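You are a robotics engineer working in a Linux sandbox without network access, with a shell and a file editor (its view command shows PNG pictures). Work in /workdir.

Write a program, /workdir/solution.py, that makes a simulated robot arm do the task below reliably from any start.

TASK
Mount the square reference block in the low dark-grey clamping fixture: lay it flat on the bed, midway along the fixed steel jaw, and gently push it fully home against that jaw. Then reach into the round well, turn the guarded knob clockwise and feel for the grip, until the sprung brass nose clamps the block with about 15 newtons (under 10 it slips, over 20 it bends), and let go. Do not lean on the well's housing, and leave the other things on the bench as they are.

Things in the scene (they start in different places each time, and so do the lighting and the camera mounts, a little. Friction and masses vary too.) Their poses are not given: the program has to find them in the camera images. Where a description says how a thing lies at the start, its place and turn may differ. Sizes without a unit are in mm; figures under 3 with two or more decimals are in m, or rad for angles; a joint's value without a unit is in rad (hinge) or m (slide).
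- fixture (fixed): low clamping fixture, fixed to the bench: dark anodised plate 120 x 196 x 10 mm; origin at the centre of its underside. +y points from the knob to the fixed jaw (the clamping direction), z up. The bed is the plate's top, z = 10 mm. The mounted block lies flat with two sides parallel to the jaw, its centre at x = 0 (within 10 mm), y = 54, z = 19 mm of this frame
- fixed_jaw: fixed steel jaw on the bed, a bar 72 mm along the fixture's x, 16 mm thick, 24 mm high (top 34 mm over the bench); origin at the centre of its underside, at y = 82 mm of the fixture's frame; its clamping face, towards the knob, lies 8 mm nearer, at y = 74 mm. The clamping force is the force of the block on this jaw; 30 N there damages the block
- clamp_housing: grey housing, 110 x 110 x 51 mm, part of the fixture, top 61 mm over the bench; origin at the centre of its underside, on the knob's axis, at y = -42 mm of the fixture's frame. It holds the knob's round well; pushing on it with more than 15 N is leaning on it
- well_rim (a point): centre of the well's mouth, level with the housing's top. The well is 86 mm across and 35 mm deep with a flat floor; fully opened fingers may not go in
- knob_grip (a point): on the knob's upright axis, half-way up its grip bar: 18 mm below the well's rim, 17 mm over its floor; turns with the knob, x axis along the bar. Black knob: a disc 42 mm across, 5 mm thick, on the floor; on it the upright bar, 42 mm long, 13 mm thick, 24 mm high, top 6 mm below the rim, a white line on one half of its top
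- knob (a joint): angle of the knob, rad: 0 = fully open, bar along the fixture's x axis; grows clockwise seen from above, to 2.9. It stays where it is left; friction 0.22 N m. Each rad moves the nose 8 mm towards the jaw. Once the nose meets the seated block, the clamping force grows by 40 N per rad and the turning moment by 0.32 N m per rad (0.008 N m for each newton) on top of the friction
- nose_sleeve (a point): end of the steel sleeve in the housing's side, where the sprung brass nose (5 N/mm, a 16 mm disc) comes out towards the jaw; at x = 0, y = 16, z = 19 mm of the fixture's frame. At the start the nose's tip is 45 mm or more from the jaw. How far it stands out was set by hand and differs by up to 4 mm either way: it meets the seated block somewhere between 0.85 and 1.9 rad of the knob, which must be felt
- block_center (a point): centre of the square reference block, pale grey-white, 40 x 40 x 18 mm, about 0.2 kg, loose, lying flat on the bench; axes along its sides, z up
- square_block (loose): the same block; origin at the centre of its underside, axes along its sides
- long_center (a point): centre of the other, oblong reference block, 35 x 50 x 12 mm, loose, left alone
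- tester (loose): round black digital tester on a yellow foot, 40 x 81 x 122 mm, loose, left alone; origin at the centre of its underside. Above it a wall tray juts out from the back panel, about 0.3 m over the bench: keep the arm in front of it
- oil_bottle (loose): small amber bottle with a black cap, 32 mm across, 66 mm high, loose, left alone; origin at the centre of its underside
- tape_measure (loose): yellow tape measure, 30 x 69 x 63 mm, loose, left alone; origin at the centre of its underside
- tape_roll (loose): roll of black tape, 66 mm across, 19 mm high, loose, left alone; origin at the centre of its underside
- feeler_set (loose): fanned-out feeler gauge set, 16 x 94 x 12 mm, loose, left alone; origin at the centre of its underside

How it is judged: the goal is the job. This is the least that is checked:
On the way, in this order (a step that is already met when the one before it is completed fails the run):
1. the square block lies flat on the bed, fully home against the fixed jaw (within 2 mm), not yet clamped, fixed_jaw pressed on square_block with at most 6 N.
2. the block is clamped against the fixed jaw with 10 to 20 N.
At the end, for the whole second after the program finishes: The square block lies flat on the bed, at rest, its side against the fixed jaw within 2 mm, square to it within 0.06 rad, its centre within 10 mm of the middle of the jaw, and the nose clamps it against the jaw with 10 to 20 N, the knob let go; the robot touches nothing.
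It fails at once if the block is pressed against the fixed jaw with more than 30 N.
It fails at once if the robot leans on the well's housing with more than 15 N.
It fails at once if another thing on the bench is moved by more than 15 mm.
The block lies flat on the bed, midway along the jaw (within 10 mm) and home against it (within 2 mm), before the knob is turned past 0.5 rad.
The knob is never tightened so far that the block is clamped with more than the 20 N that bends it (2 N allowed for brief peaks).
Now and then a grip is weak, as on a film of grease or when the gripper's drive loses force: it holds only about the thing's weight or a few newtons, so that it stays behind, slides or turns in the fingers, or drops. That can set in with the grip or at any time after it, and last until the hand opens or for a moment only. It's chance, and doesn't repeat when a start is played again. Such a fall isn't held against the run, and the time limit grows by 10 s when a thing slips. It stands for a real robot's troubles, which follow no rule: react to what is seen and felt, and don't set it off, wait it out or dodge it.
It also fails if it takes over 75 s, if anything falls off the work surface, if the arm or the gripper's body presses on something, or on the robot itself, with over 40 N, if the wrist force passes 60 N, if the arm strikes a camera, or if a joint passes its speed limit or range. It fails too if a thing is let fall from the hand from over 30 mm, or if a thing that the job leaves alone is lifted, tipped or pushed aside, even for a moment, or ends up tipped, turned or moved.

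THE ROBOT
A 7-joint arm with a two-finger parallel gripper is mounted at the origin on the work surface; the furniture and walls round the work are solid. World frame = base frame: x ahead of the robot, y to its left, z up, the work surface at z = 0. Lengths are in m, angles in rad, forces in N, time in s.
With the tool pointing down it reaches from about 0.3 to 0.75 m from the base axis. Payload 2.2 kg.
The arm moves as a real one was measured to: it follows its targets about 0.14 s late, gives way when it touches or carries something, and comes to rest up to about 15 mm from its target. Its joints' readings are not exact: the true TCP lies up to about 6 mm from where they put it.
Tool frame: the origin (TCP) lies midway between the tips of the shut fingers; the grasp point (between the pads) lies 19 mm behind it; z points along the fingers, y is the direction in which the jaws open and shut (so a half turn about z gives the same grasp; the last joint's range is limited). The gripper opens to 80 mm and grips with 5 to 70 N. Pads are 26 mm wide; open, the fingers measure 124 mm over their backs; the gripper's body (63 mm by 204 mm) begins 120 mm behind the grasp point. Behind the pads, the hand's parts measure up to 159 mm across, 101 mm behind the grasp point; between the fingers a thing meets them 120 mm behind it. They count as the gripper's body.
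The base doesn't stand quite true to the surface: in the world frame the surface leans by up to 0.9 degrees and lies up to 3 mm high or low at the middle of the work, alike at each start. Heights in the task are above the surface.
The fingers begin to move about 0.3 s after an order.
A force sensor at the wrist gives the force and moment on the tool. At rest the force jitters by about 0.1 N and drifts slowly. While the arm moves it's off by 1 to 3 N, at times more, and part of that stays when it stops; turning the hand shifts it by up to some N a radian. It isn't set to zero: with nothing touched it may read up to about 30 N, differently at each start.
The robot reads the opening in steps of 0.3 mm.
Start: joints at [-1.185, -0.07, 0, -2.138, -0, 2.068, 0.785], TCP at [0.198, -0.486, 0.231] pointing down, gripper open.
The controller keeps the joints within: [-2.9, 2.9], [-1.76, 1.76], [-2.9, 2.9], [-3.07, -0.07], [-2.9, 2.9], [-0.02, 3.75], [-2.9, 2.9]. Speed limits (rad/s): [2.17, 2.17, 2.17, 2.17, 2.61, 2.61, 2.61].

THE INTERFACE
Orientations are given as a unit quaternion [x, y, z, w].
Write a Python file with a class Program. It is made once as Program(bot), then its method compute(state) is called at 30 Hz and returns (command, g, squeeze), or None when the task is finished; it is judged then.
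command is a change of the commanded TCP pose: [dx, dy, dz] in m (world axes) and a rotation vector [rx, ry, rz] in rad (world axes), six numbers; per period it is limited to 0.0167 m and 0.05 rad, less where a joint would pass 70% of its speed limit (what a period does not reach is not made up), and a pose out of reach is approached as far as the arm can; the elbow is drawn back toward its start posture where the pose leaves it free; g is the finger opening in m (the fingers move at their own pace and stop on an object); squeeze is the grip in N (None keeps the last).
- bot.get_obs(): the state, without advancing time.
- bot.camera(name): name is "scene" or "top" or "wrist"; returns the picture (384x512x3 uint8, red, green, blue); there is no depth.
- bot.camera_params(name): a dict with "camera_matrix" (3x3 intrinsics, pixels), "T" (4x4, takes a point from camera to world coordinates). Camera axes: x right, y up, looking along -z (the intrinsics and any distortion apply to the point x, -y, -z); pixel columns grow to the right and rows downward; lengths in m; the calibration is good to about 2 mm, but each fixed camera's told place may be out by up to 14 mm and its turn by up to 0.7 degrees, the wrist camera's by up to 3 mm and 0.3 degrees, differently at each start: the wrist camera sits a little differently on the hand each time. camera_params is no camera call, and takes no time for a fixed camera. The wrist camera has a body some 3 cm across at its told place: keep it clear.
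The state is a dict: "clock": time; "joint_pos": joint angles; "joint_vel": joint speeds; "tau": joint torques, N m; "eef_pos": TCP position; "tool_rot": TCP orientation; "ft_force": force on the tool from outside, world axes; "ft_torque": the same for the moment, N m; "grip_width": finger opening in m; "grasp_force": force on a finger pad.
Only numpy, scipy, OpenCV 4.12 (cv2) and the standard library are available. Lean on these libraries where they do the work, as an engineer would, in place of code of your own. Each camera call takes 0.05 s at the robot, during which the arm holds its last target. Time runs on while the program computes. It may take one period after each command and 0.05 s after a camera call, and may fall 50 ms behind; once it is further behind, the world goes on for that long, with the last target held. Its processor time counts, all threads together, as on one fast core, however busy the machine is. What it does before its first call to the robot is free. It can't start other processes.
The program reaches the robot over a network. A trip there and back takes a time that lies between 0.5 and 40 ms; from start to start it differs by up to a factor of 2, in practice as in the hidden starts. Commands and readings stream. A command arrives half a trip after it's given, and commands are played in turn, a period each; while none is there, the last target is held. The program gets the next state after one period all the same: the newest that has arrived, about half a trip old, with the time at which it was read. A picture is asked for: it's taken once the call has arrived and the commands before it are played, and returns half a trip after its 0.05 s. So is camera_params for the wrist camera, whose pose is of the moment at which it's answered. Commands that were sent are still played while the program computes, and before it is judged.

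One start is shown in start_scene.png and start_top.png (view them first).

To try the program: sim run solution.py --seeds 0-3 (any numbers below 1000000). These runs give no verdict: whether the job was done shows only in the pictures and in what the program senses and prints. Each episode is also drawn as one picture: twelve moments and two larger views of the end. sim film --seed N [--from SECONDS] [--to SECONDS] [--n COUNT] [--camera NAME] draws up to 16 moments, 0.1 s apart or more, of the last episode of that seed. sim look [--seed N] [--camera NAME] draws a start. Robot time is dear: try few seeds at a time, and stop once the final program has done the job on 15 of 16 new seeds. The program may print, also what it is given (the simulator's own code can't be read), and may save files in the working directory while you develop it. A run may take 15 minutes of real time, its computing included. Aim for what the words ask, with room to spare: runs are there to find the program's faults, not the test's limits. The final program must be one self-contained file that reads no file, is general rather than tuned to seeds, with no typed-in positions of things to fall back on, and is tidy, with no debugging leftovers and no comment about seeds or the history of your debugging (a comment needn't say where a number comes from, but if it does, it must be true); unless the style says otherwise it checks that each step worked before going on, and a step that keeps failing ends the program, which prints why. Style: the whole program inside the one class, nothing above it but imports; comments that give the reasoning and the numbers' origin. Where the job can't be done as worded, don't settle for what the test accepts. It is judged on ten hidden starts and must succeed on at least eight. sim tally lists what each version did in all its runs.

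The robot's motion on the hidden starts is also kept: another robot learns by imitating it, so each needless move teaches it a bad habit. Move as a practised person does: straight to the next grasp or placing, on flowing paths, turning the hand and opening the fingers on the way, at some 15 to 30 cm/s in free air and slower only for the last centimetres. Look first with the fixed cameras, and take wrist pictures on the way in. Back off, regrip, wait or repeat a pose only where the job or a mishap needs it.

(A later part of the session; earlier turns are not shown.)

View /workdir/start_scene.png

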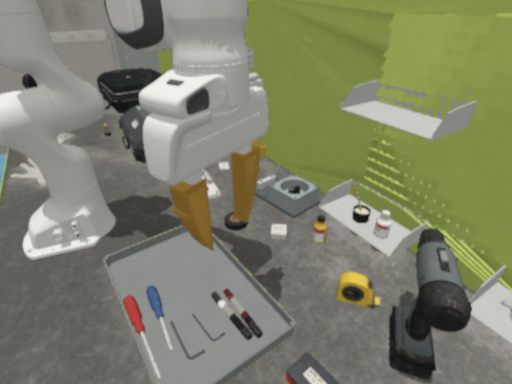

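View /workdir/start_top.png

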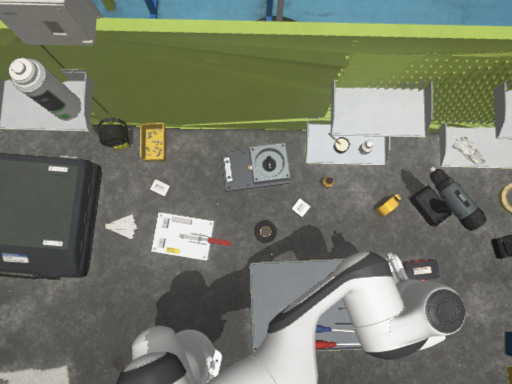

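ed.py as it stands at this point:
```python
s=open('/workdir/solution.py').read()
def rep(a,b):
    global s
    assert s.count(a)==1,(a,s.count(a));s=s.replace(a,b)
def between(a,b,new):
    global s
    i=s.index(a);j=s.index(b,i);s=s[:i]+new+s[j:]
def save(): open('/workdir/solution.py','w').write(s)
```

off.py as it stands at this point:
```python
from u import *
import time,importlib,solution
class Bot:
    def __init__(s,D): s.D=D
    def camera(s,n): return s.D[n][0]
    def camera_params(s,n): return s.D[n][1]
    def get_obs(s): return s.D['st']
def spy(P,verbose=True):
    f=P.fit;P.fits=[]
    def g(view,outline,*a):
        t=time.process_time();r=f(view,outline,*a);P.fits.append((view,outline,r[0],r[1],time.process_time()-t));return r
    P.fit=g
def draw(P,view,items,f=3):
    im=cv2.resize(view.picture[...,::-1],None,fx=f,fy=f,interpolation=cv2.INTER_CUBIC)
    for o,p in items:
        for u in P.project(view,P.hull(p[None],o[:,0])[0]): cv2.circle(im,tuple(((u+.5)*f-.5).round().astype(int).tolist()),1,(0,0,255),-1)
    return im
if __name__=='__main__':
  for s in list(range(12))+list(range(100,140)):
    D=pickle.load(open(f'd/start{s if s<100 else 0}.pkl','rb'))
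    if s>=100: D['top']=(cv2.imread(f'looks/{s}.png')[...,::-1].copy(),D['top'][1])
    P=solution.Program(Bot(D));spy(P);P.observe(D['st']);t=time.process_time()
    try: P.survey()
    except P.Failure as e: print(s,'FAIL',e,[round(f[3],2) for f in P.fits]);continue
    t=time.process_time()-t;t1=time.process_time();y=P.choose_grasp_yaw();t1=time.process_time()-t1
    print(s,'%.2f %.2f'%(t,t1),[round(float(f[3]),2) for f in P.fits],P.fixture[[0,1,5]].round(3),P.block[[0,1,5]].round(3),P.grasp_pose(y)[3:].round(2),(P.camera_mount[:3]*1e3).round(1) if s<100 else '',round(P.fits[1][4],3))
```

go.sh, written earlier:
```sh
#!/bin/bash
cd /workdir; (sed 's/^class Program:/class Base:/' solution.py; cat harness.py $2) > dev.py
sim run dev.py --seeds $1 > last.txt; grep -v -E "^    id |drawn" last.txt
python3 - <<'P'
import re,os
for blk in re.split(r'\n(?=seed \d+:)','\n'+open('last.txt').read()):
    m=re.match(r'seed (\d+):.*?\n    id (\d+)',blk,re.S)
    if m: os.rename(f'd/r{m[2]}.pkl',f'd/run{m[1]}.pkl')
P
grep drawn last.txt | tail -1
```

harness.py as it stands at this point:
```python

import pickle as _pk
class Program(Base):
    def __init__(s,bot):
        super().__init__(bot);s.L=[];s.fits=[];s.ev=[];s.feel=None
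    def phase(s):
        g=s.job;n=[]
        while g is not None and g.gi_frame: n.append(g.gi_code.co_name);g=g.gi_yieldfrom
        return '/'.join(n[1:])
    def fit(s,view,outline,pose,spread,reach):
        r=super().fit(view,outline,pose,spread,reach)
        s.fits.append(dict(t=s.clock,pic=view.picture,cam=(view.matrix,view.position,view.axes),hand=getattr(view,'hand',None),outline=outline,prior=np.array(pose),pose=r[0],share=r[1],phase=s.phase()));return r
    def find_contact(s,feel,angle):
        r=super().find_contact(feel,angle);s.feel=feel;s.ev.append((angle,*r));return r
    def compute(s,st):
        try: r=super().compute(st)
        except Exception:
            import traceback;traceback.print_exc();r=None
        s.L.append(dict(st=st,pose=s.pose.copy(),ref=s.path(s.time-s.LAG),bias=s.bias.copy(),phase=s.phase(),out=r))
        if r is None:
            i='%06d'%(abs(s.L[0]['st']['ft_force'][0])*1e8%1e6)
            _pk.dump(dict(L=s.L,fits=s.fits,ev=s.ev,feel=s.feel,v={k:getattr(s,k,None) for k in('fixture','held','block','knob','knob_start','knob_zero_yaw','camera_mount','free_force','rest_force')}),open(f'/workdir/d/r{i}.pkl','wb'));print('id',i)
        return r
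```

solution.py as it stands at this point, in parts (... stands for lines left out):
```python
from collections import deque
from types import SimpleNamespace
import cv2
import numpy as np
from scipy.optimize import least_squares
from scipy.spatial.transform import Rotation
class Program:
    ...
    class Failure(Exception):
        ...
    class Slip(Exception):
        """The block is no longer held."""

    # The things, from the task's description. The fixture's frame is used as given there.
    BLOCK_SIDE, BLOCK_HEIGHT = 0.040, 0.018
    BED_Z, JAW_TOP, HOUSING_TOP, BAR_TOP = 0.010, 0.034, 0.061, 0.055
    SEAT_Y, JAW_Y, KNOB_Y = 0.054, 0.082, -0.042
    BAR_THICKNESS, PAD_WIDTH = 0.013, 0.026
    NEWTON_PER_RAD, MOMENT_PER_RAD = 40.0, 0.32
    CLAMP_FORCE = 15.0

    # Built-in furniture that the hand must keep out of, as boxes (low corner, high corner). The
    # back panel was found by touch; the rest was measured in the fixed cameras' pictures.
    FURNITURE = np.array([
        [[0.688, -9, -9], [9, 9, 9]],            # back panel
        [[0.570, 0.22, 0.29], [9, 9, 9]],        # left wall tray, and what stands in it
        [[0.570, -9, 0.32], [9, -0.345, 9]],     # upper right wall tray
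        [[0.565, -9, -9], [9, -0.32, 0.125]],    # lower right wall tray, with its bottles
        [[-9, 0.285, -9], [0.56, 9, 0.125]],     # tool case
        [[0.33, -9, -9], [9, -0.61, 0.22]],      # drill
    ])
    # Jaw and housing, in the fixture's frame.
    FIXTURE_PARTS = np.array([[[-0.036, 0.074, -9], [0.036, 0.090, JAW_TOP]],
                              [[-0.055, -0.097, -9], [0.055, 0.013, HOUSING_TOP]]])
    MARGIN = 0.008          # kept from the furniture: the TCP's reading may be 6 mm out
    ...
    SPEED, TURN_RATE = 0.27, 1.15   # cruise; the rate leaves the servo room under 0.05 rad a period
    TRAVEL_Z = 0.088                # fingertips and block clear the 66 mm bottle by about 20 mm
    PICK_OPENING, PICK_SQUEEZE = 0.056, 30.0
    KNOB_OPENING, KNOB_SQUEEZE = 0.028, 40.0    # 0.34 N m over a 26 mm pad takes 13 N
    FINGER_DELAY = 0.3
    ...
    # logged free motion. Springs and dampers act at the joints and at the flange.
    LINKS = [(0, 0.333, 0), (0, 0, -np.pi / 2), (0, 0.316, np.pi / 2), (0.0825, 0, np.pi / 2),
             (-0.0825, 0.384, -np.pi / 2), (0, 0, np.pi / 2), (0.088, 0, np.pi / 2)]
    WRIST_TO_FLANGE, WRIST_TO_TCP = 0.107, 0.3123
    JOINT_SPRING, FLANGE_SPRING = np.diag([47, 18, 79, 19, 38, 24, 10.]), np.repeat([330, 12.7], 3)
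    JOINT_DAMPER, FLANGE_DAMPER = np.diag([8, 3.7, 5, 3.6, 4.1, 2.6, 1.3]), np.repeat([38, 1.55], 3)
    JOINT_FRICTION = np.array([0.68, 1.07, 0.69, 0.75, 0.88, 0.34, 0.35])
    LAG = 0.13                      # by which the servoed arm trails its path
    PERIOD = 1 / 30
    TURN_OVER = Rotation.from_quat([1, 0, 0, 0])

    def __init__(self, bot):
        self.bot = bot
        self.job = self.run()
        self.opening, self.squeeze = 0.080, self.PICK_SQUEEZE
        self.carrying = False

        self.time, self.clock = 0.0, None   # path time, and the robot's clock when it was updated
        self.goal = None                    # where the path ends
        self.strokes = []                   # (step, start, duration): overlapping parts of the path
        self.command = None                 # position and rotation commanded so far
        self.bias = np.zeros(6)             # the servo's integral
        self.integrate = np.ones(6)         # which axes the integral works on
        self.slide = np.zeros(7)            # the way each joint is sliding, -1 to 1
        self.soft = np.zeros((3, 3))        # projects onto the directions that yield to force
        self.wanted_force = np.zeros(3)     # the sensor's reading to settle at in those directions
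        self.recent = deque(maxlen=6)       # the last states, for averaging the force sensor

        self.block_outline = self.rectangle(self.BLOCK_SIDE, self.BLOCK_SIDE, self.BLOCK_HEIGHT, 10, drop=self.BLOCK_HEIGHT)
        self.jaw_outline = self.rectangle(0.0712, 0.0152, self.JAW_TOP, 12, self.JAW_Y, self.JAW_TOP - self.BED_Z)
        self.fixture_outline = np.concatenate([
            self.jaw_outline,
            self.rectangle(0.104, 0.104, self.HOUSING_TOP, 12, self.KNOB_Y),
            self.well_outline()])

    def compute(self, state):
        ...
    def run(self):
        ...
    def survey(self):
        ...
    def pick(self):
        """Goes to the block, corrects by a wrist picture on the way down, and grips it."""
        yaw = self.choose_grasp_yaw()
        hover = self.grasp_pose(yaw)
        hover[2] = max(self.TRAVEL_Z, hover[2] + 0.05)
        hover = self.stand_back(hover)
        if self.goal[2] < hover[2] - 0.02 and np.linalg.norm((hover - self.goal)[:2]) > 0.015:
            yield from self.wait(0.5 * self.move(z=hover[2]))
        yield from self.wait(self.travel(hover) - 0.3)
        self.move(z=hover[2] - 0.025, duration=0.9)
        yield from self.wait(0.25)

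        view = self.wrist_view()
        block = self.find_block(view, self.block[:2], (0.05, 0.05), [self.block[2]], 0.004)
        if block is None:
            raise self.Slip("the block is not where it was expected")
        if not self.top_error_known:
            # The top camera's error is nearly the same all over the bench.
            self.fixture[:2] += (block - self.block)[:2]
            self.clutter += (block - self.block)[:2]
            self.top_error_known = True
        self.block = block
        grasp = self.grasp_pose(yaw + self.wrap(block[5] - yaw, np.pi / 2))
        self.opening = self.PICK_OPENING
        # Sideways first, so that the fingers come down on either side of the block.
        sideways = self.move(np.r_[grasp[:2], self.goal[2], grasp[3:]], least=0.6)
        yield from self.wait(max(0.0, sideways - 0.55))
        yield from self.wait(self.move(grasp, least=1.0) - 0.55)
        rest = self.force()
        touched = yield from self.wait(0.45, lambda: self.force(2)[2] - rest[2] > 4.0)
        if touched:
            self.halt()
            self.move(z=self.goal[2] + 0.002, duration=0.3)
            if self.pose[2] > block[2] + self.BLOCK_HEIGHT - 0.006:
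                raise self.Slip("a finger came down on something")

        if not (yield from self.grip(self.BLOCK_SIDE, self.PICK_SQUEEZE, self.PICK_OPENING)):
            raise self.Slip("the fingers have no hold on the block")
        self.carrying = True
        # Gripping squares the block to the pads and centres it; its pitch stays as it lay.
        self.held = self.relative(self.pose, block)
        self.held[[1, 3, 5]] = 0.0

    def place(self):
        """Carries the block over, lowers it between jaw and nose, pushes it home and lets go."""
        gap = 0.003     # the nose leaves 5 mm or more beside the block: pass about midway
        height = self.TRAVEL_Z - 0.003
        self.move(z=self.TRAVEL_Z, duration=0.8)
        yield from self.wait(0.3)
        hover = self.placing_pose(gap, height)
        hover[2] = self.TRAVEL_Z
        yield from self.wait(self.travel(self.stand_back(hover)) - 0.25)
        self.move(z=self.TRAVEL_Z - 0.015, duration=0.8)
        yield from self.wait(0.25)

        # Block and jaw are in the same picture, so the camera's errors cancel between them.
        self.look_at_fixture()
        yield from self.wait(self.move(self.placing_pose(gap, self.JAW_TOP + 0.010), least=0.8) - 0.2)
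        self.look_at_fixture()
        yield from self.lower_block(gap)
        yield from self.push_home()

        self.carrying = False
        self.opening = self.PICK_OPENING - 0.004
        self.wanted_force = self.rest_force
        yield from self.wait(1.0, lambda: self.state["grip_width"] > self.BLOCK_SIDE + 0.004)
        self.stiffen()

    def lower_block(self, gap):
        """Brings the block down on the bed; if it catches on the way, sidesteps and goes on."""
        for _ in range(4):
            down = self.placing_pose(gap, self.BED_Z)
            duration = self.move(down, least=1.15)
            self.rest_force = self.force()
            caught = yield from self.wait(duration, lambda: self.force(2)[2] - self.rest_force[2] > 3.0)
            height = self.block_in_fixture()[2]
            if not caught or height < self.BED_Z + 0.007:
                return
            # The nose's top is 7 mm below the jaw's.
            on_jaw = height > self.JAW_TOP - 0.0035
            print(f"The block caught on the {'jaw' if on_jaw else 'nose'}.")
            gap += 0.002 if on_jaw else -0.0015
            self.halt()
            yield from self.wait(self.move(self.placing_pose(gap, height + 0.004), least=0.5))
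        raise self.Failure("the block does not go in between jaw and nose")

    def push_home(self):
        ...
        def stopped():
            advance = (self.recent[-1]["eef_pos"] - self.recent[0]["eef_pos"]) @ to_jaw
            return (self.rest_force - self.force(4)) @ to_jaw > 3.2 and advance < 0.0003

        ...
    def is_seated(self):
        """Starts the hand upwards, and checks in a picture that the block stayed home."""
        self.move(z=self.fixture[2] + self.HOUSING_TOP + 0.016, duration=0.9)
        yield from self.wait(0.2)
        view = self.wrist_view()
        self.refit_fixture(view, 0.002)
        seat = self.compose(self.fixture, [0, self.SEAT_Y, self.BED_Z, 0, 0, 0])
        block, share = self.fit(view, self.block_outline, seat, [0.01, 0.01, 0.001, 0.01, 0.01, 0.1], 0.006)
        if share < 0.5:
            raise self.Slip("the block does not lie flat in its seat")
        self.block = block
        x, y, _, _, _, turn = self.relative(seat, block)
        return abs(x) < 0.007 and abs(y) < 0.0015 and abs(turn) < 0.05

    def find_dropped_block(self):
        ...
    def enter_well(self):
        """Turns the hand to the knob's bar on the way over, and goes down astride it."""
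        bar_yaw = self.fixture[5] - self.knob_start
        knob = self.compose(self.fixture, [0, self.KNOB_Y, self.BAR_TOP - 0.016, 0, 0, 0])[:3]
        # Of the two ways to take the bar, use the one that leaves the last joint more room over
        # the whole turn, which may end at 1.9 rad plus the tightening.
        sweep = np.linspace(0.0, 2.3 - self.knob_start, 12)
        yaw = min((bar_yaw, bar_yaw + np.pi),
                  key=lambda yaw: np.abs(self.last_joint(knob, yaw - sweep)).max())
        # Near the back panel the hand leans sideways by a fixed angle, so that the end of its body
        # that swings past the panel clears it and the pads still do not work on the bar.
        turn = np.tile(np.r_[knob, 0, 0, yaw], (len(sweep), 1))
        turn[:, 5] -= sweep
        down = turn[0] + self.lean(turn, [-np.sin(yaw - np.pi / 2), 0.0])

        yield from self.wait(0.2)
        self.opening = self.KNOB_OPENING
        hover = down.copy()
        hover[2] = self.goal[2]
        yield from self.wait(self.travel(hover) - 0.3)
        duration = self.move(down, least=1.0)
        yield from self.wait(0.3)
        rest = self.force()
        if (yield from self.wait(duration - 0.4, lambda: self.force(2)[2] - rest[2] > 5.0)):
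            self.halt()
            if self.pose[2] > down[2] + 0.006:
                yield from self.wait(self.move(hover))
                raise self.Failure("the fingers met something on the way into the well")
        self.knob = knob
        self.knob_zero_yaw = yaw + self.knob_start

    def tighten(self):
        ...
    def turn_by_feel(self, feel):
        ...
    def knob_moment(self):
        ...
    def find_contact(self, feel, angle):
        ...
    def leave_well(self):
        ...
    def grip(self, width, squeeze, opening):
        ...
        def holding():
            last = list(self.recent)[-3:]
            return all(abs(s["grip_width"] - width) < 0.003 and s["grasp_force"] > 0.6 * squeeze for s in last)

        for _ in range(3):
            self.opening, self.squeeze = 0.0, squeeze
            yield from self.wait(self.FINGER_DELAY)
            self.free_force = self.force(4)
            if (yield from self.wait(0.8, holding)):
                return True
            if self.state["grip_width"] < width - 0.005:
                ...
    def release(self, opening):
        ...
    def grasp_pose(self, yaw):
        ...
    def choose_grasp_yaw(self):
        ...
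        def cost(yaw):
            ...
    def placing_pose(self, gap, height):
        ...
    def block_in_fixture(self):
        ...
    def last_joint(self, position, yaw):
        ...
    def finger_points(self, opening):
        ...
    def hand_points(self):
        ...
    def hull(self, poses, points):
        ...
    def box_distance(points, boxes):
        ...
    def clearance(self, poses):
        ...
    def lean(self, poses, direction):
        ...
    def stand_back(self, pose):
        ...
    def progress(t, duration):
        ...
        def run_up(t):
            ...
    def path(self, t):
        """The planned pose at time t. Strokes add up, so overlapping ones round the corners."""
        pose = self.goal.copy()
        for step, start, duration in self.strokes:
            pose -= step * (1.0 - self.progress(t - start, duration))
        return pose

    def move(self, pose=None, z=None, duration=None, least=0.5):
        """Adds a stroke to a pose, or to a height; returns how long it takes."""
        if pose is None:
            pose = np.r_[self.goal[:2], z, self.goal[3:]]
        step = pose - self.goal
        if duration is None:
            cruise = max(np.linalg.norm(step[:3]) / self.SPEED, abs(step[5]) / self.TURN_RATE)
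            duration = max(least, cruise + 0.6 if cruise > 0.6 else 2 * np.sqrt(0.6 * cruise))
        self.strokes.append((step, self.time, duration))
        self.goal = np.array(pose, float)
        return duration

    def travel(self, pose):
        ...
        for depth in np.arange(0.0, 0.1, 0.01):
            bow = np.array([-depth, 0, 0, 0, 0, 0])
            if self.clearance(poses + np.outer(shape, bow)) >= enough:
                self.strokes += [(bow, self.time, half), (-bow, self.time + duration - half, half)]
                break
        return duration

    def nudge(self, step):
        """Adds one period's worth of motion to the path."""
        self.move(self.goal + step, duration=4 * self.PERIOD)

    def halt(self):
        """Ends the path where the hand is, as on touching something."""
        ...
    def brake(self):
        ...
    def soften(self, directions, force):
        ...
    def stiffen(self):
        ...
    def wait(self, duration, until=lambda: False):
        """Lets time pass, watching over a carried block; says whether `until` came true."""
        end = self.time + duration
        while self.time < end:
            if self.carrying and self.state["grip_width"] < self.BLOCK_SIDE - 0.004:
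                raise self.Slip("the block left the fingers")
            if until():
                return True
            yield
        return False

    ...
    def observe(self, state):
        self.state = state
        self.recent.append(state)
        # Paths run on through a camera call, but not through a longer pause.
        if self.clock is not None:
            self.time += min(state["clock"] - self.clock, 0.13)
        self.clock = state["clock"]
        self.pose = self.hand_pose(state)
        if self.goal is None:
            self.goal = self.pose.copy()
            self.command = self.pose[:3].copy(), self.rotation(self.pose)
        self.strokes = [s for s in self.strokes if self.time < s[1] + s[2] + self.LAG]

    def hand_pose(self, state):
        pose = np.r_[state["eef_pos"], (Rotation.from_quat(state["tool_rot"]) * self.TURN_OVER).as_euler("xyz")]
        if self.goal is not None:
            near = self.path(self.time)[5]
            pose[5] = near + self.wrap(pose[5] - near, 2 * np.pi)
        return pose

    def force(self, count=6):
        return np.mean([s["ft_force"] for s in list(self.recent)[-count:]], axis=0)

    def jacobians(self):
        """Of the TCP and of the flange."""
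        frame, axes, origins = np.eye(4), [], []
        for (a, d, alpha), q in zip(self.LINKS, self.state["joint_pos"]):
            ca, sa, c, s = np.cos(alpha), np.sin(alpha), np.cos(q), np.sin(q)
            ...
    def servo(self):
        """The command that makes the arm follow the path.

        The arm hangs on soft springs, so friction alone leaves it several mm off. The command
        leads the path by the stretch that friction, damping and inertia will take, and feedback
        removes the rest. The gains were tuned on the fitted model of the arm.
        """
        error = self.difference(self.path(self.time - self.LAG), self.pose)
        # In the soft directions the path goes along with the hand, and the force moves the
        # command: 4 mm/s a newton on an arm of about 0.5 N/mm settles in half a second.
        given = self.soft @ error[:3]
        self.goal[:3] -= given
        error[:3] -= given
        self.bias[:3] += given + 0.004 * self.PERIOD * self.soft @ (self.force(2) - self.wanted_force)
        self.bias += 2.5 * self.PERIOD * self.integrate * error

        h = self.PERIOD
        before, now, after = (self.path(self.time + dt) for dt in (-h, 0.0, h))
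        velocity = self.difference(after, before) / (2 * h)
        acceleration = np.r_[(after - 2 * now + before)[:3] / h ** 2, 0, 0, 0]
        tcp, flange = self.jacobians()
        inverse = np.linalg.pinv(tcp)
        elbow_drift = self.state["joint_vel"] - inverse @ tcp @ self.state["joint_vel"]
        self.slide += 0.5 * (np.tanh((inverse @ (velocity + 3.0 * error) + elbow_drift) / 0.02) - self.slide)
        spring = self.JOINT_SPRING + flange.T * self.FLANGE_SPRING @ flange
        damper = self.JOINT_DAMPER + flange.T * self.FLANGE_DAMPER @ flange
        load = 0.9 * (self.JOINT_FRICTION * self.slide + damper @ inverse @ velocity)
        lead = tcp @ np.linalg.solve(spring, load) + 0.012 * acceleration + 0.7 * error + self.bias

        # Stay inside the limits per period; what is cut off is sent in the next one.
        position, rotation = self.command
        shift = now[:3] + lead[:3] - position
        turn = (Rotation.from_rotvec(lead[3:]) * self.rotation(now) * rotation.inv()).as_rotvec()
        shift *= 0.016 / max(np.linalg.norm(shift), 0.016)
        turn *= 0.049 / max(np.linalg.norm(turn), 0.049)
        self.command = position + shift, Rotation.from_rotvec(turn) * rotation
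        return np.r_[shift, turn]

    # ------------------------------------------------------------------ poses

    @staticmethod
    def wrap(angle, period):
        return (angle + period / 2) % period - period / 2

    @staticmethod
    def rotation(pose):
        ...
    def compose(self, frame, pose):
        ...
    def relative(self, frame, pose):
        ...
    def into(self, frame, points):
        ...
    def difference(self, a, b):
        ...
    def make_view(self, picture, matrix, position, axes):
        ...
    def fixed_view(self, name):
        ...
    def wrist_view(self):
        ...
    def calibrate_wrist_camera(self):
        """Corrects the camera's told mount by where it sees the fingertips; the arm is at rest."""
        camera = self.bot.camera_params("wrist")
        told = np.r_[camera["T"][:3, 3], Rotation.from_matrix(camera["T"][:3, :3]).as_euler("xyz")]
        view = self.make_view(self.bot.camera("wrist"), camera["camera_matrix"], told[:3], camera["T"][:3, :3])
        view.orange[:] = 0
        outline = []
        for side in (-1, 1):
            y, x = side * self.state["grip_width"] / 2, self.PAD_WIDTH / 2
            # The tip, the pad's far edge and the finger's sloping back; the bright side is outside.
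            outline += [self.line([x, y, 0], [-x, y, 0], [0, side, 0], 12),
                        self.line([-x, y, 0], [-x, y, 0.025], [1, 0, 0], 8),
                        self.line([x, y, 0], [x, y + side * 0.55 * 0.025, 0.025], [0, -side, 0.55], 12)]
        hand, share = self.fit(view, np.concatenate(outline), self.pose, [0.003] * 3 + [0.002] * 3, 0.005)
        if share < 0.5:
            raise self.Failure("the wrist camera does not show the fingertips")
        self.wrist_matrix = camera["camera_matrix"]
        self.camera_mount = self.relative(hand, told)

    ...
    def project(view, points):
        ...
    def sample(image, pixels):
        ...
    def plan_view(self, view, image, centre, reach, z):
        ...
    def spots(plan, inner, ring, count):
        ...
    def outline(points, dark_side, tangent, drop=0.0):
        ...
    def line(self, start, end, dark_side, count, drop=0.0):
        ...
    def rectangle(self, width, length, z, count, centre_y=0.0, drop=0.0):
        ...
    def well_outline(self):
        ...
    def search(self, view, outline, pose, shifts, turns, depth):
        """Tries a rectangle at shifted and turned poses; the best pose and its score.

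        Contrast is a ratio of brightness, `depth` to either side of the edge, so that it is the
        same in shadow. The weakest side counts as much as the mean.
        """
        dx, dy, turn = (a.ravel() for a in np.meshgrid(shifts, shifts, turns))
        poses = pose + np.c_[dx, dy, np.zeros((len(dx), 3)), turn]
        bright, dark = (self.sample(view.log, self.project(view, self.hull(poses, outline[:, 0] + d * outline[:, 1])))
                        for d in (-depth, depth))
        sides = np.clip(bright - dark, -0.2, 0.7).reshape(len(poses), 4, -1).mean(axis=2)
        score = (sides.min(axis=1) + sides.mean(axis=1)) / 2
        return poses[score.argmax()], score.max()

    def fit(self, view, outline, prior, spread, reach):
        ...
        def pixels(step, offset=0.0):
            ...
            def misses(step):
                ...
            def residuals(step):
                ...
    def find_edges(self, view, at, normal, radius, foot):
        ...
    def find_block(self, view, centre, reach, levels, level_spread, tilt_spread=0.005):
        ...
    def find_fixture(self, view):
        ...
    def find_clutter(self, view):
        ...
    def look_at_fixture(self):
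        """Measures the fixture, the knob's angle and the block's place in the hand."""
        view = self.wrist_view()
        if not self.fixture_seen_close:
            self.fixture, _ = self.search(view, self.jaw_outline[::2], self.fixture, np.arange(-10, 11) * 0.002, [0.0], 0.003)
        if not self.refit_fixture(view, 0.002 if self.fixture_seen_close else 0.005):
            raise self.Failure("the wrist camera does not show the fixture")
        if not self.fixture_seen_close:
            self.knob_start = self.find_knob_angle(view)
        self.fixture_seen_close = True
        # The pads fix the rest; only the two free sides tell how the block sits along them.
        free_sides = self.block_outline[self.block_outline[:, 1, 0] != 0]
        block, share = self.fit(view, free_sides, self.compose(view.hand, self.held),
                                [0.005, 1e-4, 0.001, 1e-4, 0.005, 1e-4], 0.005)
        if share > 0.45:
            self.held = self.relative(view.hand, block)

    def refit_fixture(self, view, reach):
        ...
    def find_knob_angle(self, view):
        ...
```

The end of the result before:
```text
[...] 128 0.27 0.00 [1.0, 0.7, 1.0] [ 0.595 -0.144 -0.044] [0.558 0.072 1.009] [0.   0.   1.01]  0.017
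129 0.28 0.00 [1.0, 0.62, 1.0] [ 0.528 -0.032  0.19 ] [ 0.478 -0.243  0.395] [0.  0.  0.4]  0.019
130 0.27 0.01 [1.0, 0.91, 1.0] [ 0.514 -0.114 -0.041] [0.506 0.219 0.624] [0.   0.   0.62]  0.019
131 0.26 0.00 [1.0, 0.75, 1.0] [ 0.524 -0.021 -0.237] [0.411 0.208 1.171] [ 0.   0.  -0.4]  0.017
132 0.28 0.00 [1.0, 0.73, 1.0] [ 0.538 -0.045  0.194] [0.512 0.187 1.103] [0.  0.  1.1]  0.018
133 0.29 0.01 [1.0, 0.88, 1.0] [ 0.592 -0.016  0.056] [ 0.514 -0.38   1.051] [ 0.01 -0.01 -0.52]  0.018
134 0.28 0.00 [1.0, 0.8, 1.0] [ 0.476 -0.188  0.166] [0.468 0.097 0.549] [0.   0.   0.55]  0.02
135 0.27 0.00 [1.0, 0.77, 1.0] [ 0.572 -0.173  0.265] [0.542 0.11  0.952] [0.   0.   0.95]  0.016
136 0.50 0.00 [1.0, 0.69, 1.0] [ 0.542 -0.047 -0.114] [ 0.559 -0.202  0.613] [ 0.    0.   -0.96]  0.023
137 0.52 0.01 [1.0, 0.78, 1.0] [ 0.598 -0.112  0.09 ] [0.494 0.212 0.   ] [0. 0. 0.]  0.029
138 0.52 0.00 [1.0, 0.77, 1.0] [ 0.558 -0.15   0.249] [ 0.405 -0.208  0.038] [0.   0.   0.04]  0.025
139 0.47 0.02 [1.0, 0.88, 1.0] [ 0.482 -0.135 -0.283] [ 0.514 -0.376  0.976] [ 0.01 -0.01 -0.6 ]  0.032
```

```bash
cd /workdir; python3 - <<'E'
from ed import *
import ed
rep('[[0.570, 0.22, 0.29], [9, 9, 9]], ','[[0.570, 0.21, 0.32], [9, 9, 9]], ')
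rep('''    NEWTON_PER_RAD,''','''    PAD_GIVE = 0.0023       # by which the opening reads less than the thing gripped
    NEWTON_PER_RAD,''')
rep('LAG = 0.13 ','LAG = 0.11 ')
rep('deque(maxlen=6) ','deque(maxlen=15)')
between('''        yaw = self.choose_grasp_yaw()''','''        view = self.wrist_view()''','''        yaw = self.choose_grasp_yaw()
        hover = self.grasp_pose(yaw)
        hover[2] = max(0.105, hover[2] + 0.07)
        hover = self.stand_back(hover)
        yield from self.wait(self.travel(hover) - 0.45)
        self.move(z=hover[2] - 0.033, duration=1.0)
        yield from self.wait(0.4)

''')
between('''        # Sideways first, so''','''        if not (yield from self.grip(self.BLOCK_SIDE''','''        duration = self.descend(grasp, 1.1)
        # The fingers are told early, so that they start to close as the hand arrives.
        if (yield from self.wait(duration - 0.12, lambda: self.bumped(4.0))):
            self.halt()
            self.move(z=self.goal[2] + 0.002, duration=0.3)
            if self.pose[2] > block[2] + self.BLOCK_HEIGHT - 0.006:
                raise self.Slip("a finger came down on something")

''')
between('''        height = self.TRAVEL_Z - 0.003''','''        yield from self.push_home()''','''        self.move(z=self.TRAVEL_Z, duration=0.8)
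        yield from self.wait(0.3)
        hover = self.placing_pose(gap, self.HOUSING_TOP)
        hover[2] = self.TRAVEL_Z
        yield from self.wait(self.travel(self.stand_back(hover)) - 0.35)
        self.move(z=self.TRAVEL_Z - 0.03, duration=1.0)
        yield from self.wait(0.35)
        self.look_at_fixture()
        yield from self.lower_block(gap)
''')
rep('''        self.carrying = False
        self.opening = self.PICK_OPENING - 0.004
''','''        self.carrying = False
        self.block = self.compose(self.pose, self.held)
        self.opening = self.PICK_OPENING - 0.004
''')
between('''            down = self.placing_pose(gap, self.BED_Z)''','''            height = self.block_in''','''            # Aimed just past the bed, to touch it slowly at the end of the stroke.
            duration = self.descend(self.placing_pose(gap, self.BED_Z - 0.001), 1.5)
            caught = yield from self.wait(duration, lambda: self.bumped(3.0))
            self.rest_force = self.steady_force()
''')
rep('''self.recent[0]["eef_pos"]''','''self.recent[-5]["eef_pos"]''')
between('''        block, share = self.fit(view, self.block_outline, seat''','''        if share < 0.5:
            raise self.Slip''','''        # The jaw hides the side that touches it.
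        expected = np.r_[self.block[:2], seat[2:]]
        open_sides = self.block_outline[self.block_outline[:, 1, 1] <= 0]
        block, share = self.fit(view, open_sides, expected, [0.005, 0.005, 0.001, 0.005, 0.005, 0.1], 0.005)
''')
between('''        duration = self.move(down, least=1.0)''','''            self.halt()
            if self.pose[2] > down''','''        if (yield from self.wait(self.move(down, least=1.0) - 0.12, lambda: self.bumped(5.0))):
''')
rep('abs(s["grip_width"] - width) < 0.003 and s["grasp_force"] > 0.6 * squeeze for s in last','abs(s["grip_width"] + self.PAD_GIVE - width) < 0.002 and s["grasp_force"] > 0.6 * squeeze\n                       for s in last')
rep('< width - 0.005:','< width - 0.006:')
rep('self.BLOCK_SIDE - 0.004:','self.BLOCK_SIDE - 0.006:')
rep('''    def nudge(''','''    def descend(self, pose, duration):
        """Goes down to a pose, with the sideways part done early; returns how long it takes."""
        sideways = self.move(np.r_[pose[:2], self.goal[2], pose[3:]], least=0.5)
        return self.move(pose, duration=max(duration, sideways + 0.5))

    def nudge(''')
rep('''    def force(self, count=6):
        return np.mean([s["ft_force"] for s in list(self.recent)[-count:]], axis=0)
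''','''    def force(self, count):
        return np.mean([s["ft_force"] for s in list(self.recent)[-count:]], axis=0)

    def steady_force(self):
        """The reading of the half second before now. The sensor's offset wanders, so forces are
        always taken against a fresh one."""
        return np.median([s["ft_force"] for s in list(self.recent)[:-2]], axis=0)

    def bumped(self, newtons):
        """Whether something has just begun to push the hand upwards."""
        return self.force(2)[2] - self.steady_force()[2] > newtons
''')
between('''        error = self.difference(self.path(self.time - self.LAG)''','''        # Stay inside the limits''','''        tcp, flange = self.jacobians()
        inverse = np.linalg.pinv(tcp)
        joint_speed = self.state["joint_vel"]
        now, velocity, acceleration = self.motion(self.time)
        due, due_velocity, _ = self.motion(self.time - self.LAG)
        error = self.difference(due, self.pose)
        speed_error = due_velocity - tcp @ joint_speed

        # In the soft directions the path goes along with the hand, and the force moves the
        # command: 4 mm/s a newton on an arm of about 0.5 N/mm settles in half a second.
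        given = np.r_[self.soft @ error[:3], 0, 0, 0]
        creep = np.r_[0.004 * self.soft @ (self.force(2) - self.wanted_force), 0, 0, 0]
        self.goal -= given
        now, error = now - given, error - given
        self.bias += given + self.PERIOD * (creep + 3.2 * self.integrate * error)

        elbow_drift = joint_speed - inverse @ tcp @ joint_speed
        sliding = np.tanh((inverse @ (velocity + creep + 4.5 * error) + elbow_drift) / 0.02)
        self.slide += 0.5 * (sliding - self.slide)
        spring = self.JOINT_SPRING + flange.T * self.FLANGE_SPRING @ flange
        damper = self.JOINT_DAMPER + flange.T * self.FLANGE_DAMPER @ flange
        load = 0.78 * self.JOINT_FRICTION * self.slide + 0.9 * damper @ inverse @ velocity
        lead = tcp @ np.linalg.solve(spring, load) + self.bias + error + 0.075 * speed_error
        lead[:3] += 0.01 * acceleration

''')
rep('''    def move(self, pose=None''','''    def motion(self, t):
        """The path's pose, velocity and linear acceleration at time t."""
        h = self.PERIOD
        before, now, after = (self.path(t + dt) for dt in (-h, 0.0, h))
        return now, self.difference(after, before) / (2 * h), (after - 2 * now + before)[:3] / h ** 2

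    def move(self, pose=None''')
rep('s[1] + s[2] + self.LAG]','s[1] + s[2] + 2 * self.LAG]')
between('''        dx, dy, turn = (a.ravel()''','''        sides = np.clip''','''        turned = pose + np.outer(turns, [0, 0, 0, 0, 0, 1])
        moves = np.array([[dx, dy, 0, 0, 0, 0] for dx in shifts for dy in shifts])
        poses = (moves[:, None] + turned).reshape(-1, 6)
        bright, dark = (self.sample(view.log, self.project(
            view, self.hull(turned, outline[:, 0] + d * outline[:, 1]) + moves[:, None, None, :3])) for d in (-depth, depth))
''')
rep('''        """Measures the fixture, the knob's angle and the block's place in the hand."""
''','''        """Measures the fixture, the knob's angle and the block's place in the hand.

        Block and jaw are in the same picture, so the camera's errors cancel between them.
        """
''')
save()
h=open('harness.py').read()
h=h.replace("phase=s.phase()));return r","phase=__import__('sys')._getframe(1).f_code.co_name));return r")
open('harness.py','w').write(h)
E
OMP_NUM_THREADS=1 python3 off.py | sed 's/np.float64//g' | cut -c1-140 | head -3; ./go.sh 11,3,121,103
```

```text
0 0.28 0.01 [1.0, 0.73, 1.0] [ 0.515 -0.121 -0.31 ] [ 0.488 -0.297  1.18 ] [ 0.    0.   -0.39] [ 66.4  -6.9 183.8] 0.023
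1 0.28 0.00 [0.98, 0.84, 1.0] [ 0.538 -0.111  0.265] [ 0.384 -0.363  1.273] [0.   0.   1.27] [ 66.   -9.7 184.2] 0.024
2 0.28 0.00 [1.0, 0.59, 1.0] [ 0.549 -0.088 -0.25 ] [ 0.45  -0.244  1.347] [ 0.    0.   -0.22] [ 67.   -7.3 185.2] 0.022
seed 11: ran (21.86 s)
  peaks (forces smoothed over 0.04 s; joint_speed as a share of its limit): {'wrist_N': 7.56, 'joint_speed': 0.56}
  printed:
    Contact at 1.81 rad; clamped with 14.7 N by angle, 12.4 N by moment.
seed 3: ran (24.5 s, 0.2 s of it while the program computed)
  peaks (forces smoothed over 0.04 s; joint_speed as a share of its limit): {'wrist_N': 1.17, 'joint_speed': 0.44}
  printed:
    Slip: the block is not where it was expected.
    Slip: the block is not where it was expected.
    Slip: the block is not where it was expected.
    Slip: the block is not where it was expected.
    Stopped: the block was not seated in four tries.
seed 121: ran (19.33 s, 0.14 s of it while the program computed)
  peaks (forces smoothed over 0.04 s; joint_speed as a share of its limit): {'wrist_N': 4.79, 'joint_speed': 0.54}
  printed:
    Contact at 1.11 rad; clamped with 14.8 N by angle, 14.4 N by moment.
seed 103: ran (20.77 s, 0.07 s of it while the program computed)
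  peaks (forces smoothed over 0.04 s; joint_speed as a share of its limit): {'wrist_N': 3.68, 'joint_speed': 0.66}
  printed:
    Contact at 1.63 rad; clamped with 14.0 N by angle, 10.9 N by moment.
4 run
seed 121 drawn, picture: /workdir/pics/film_32_121.png
```

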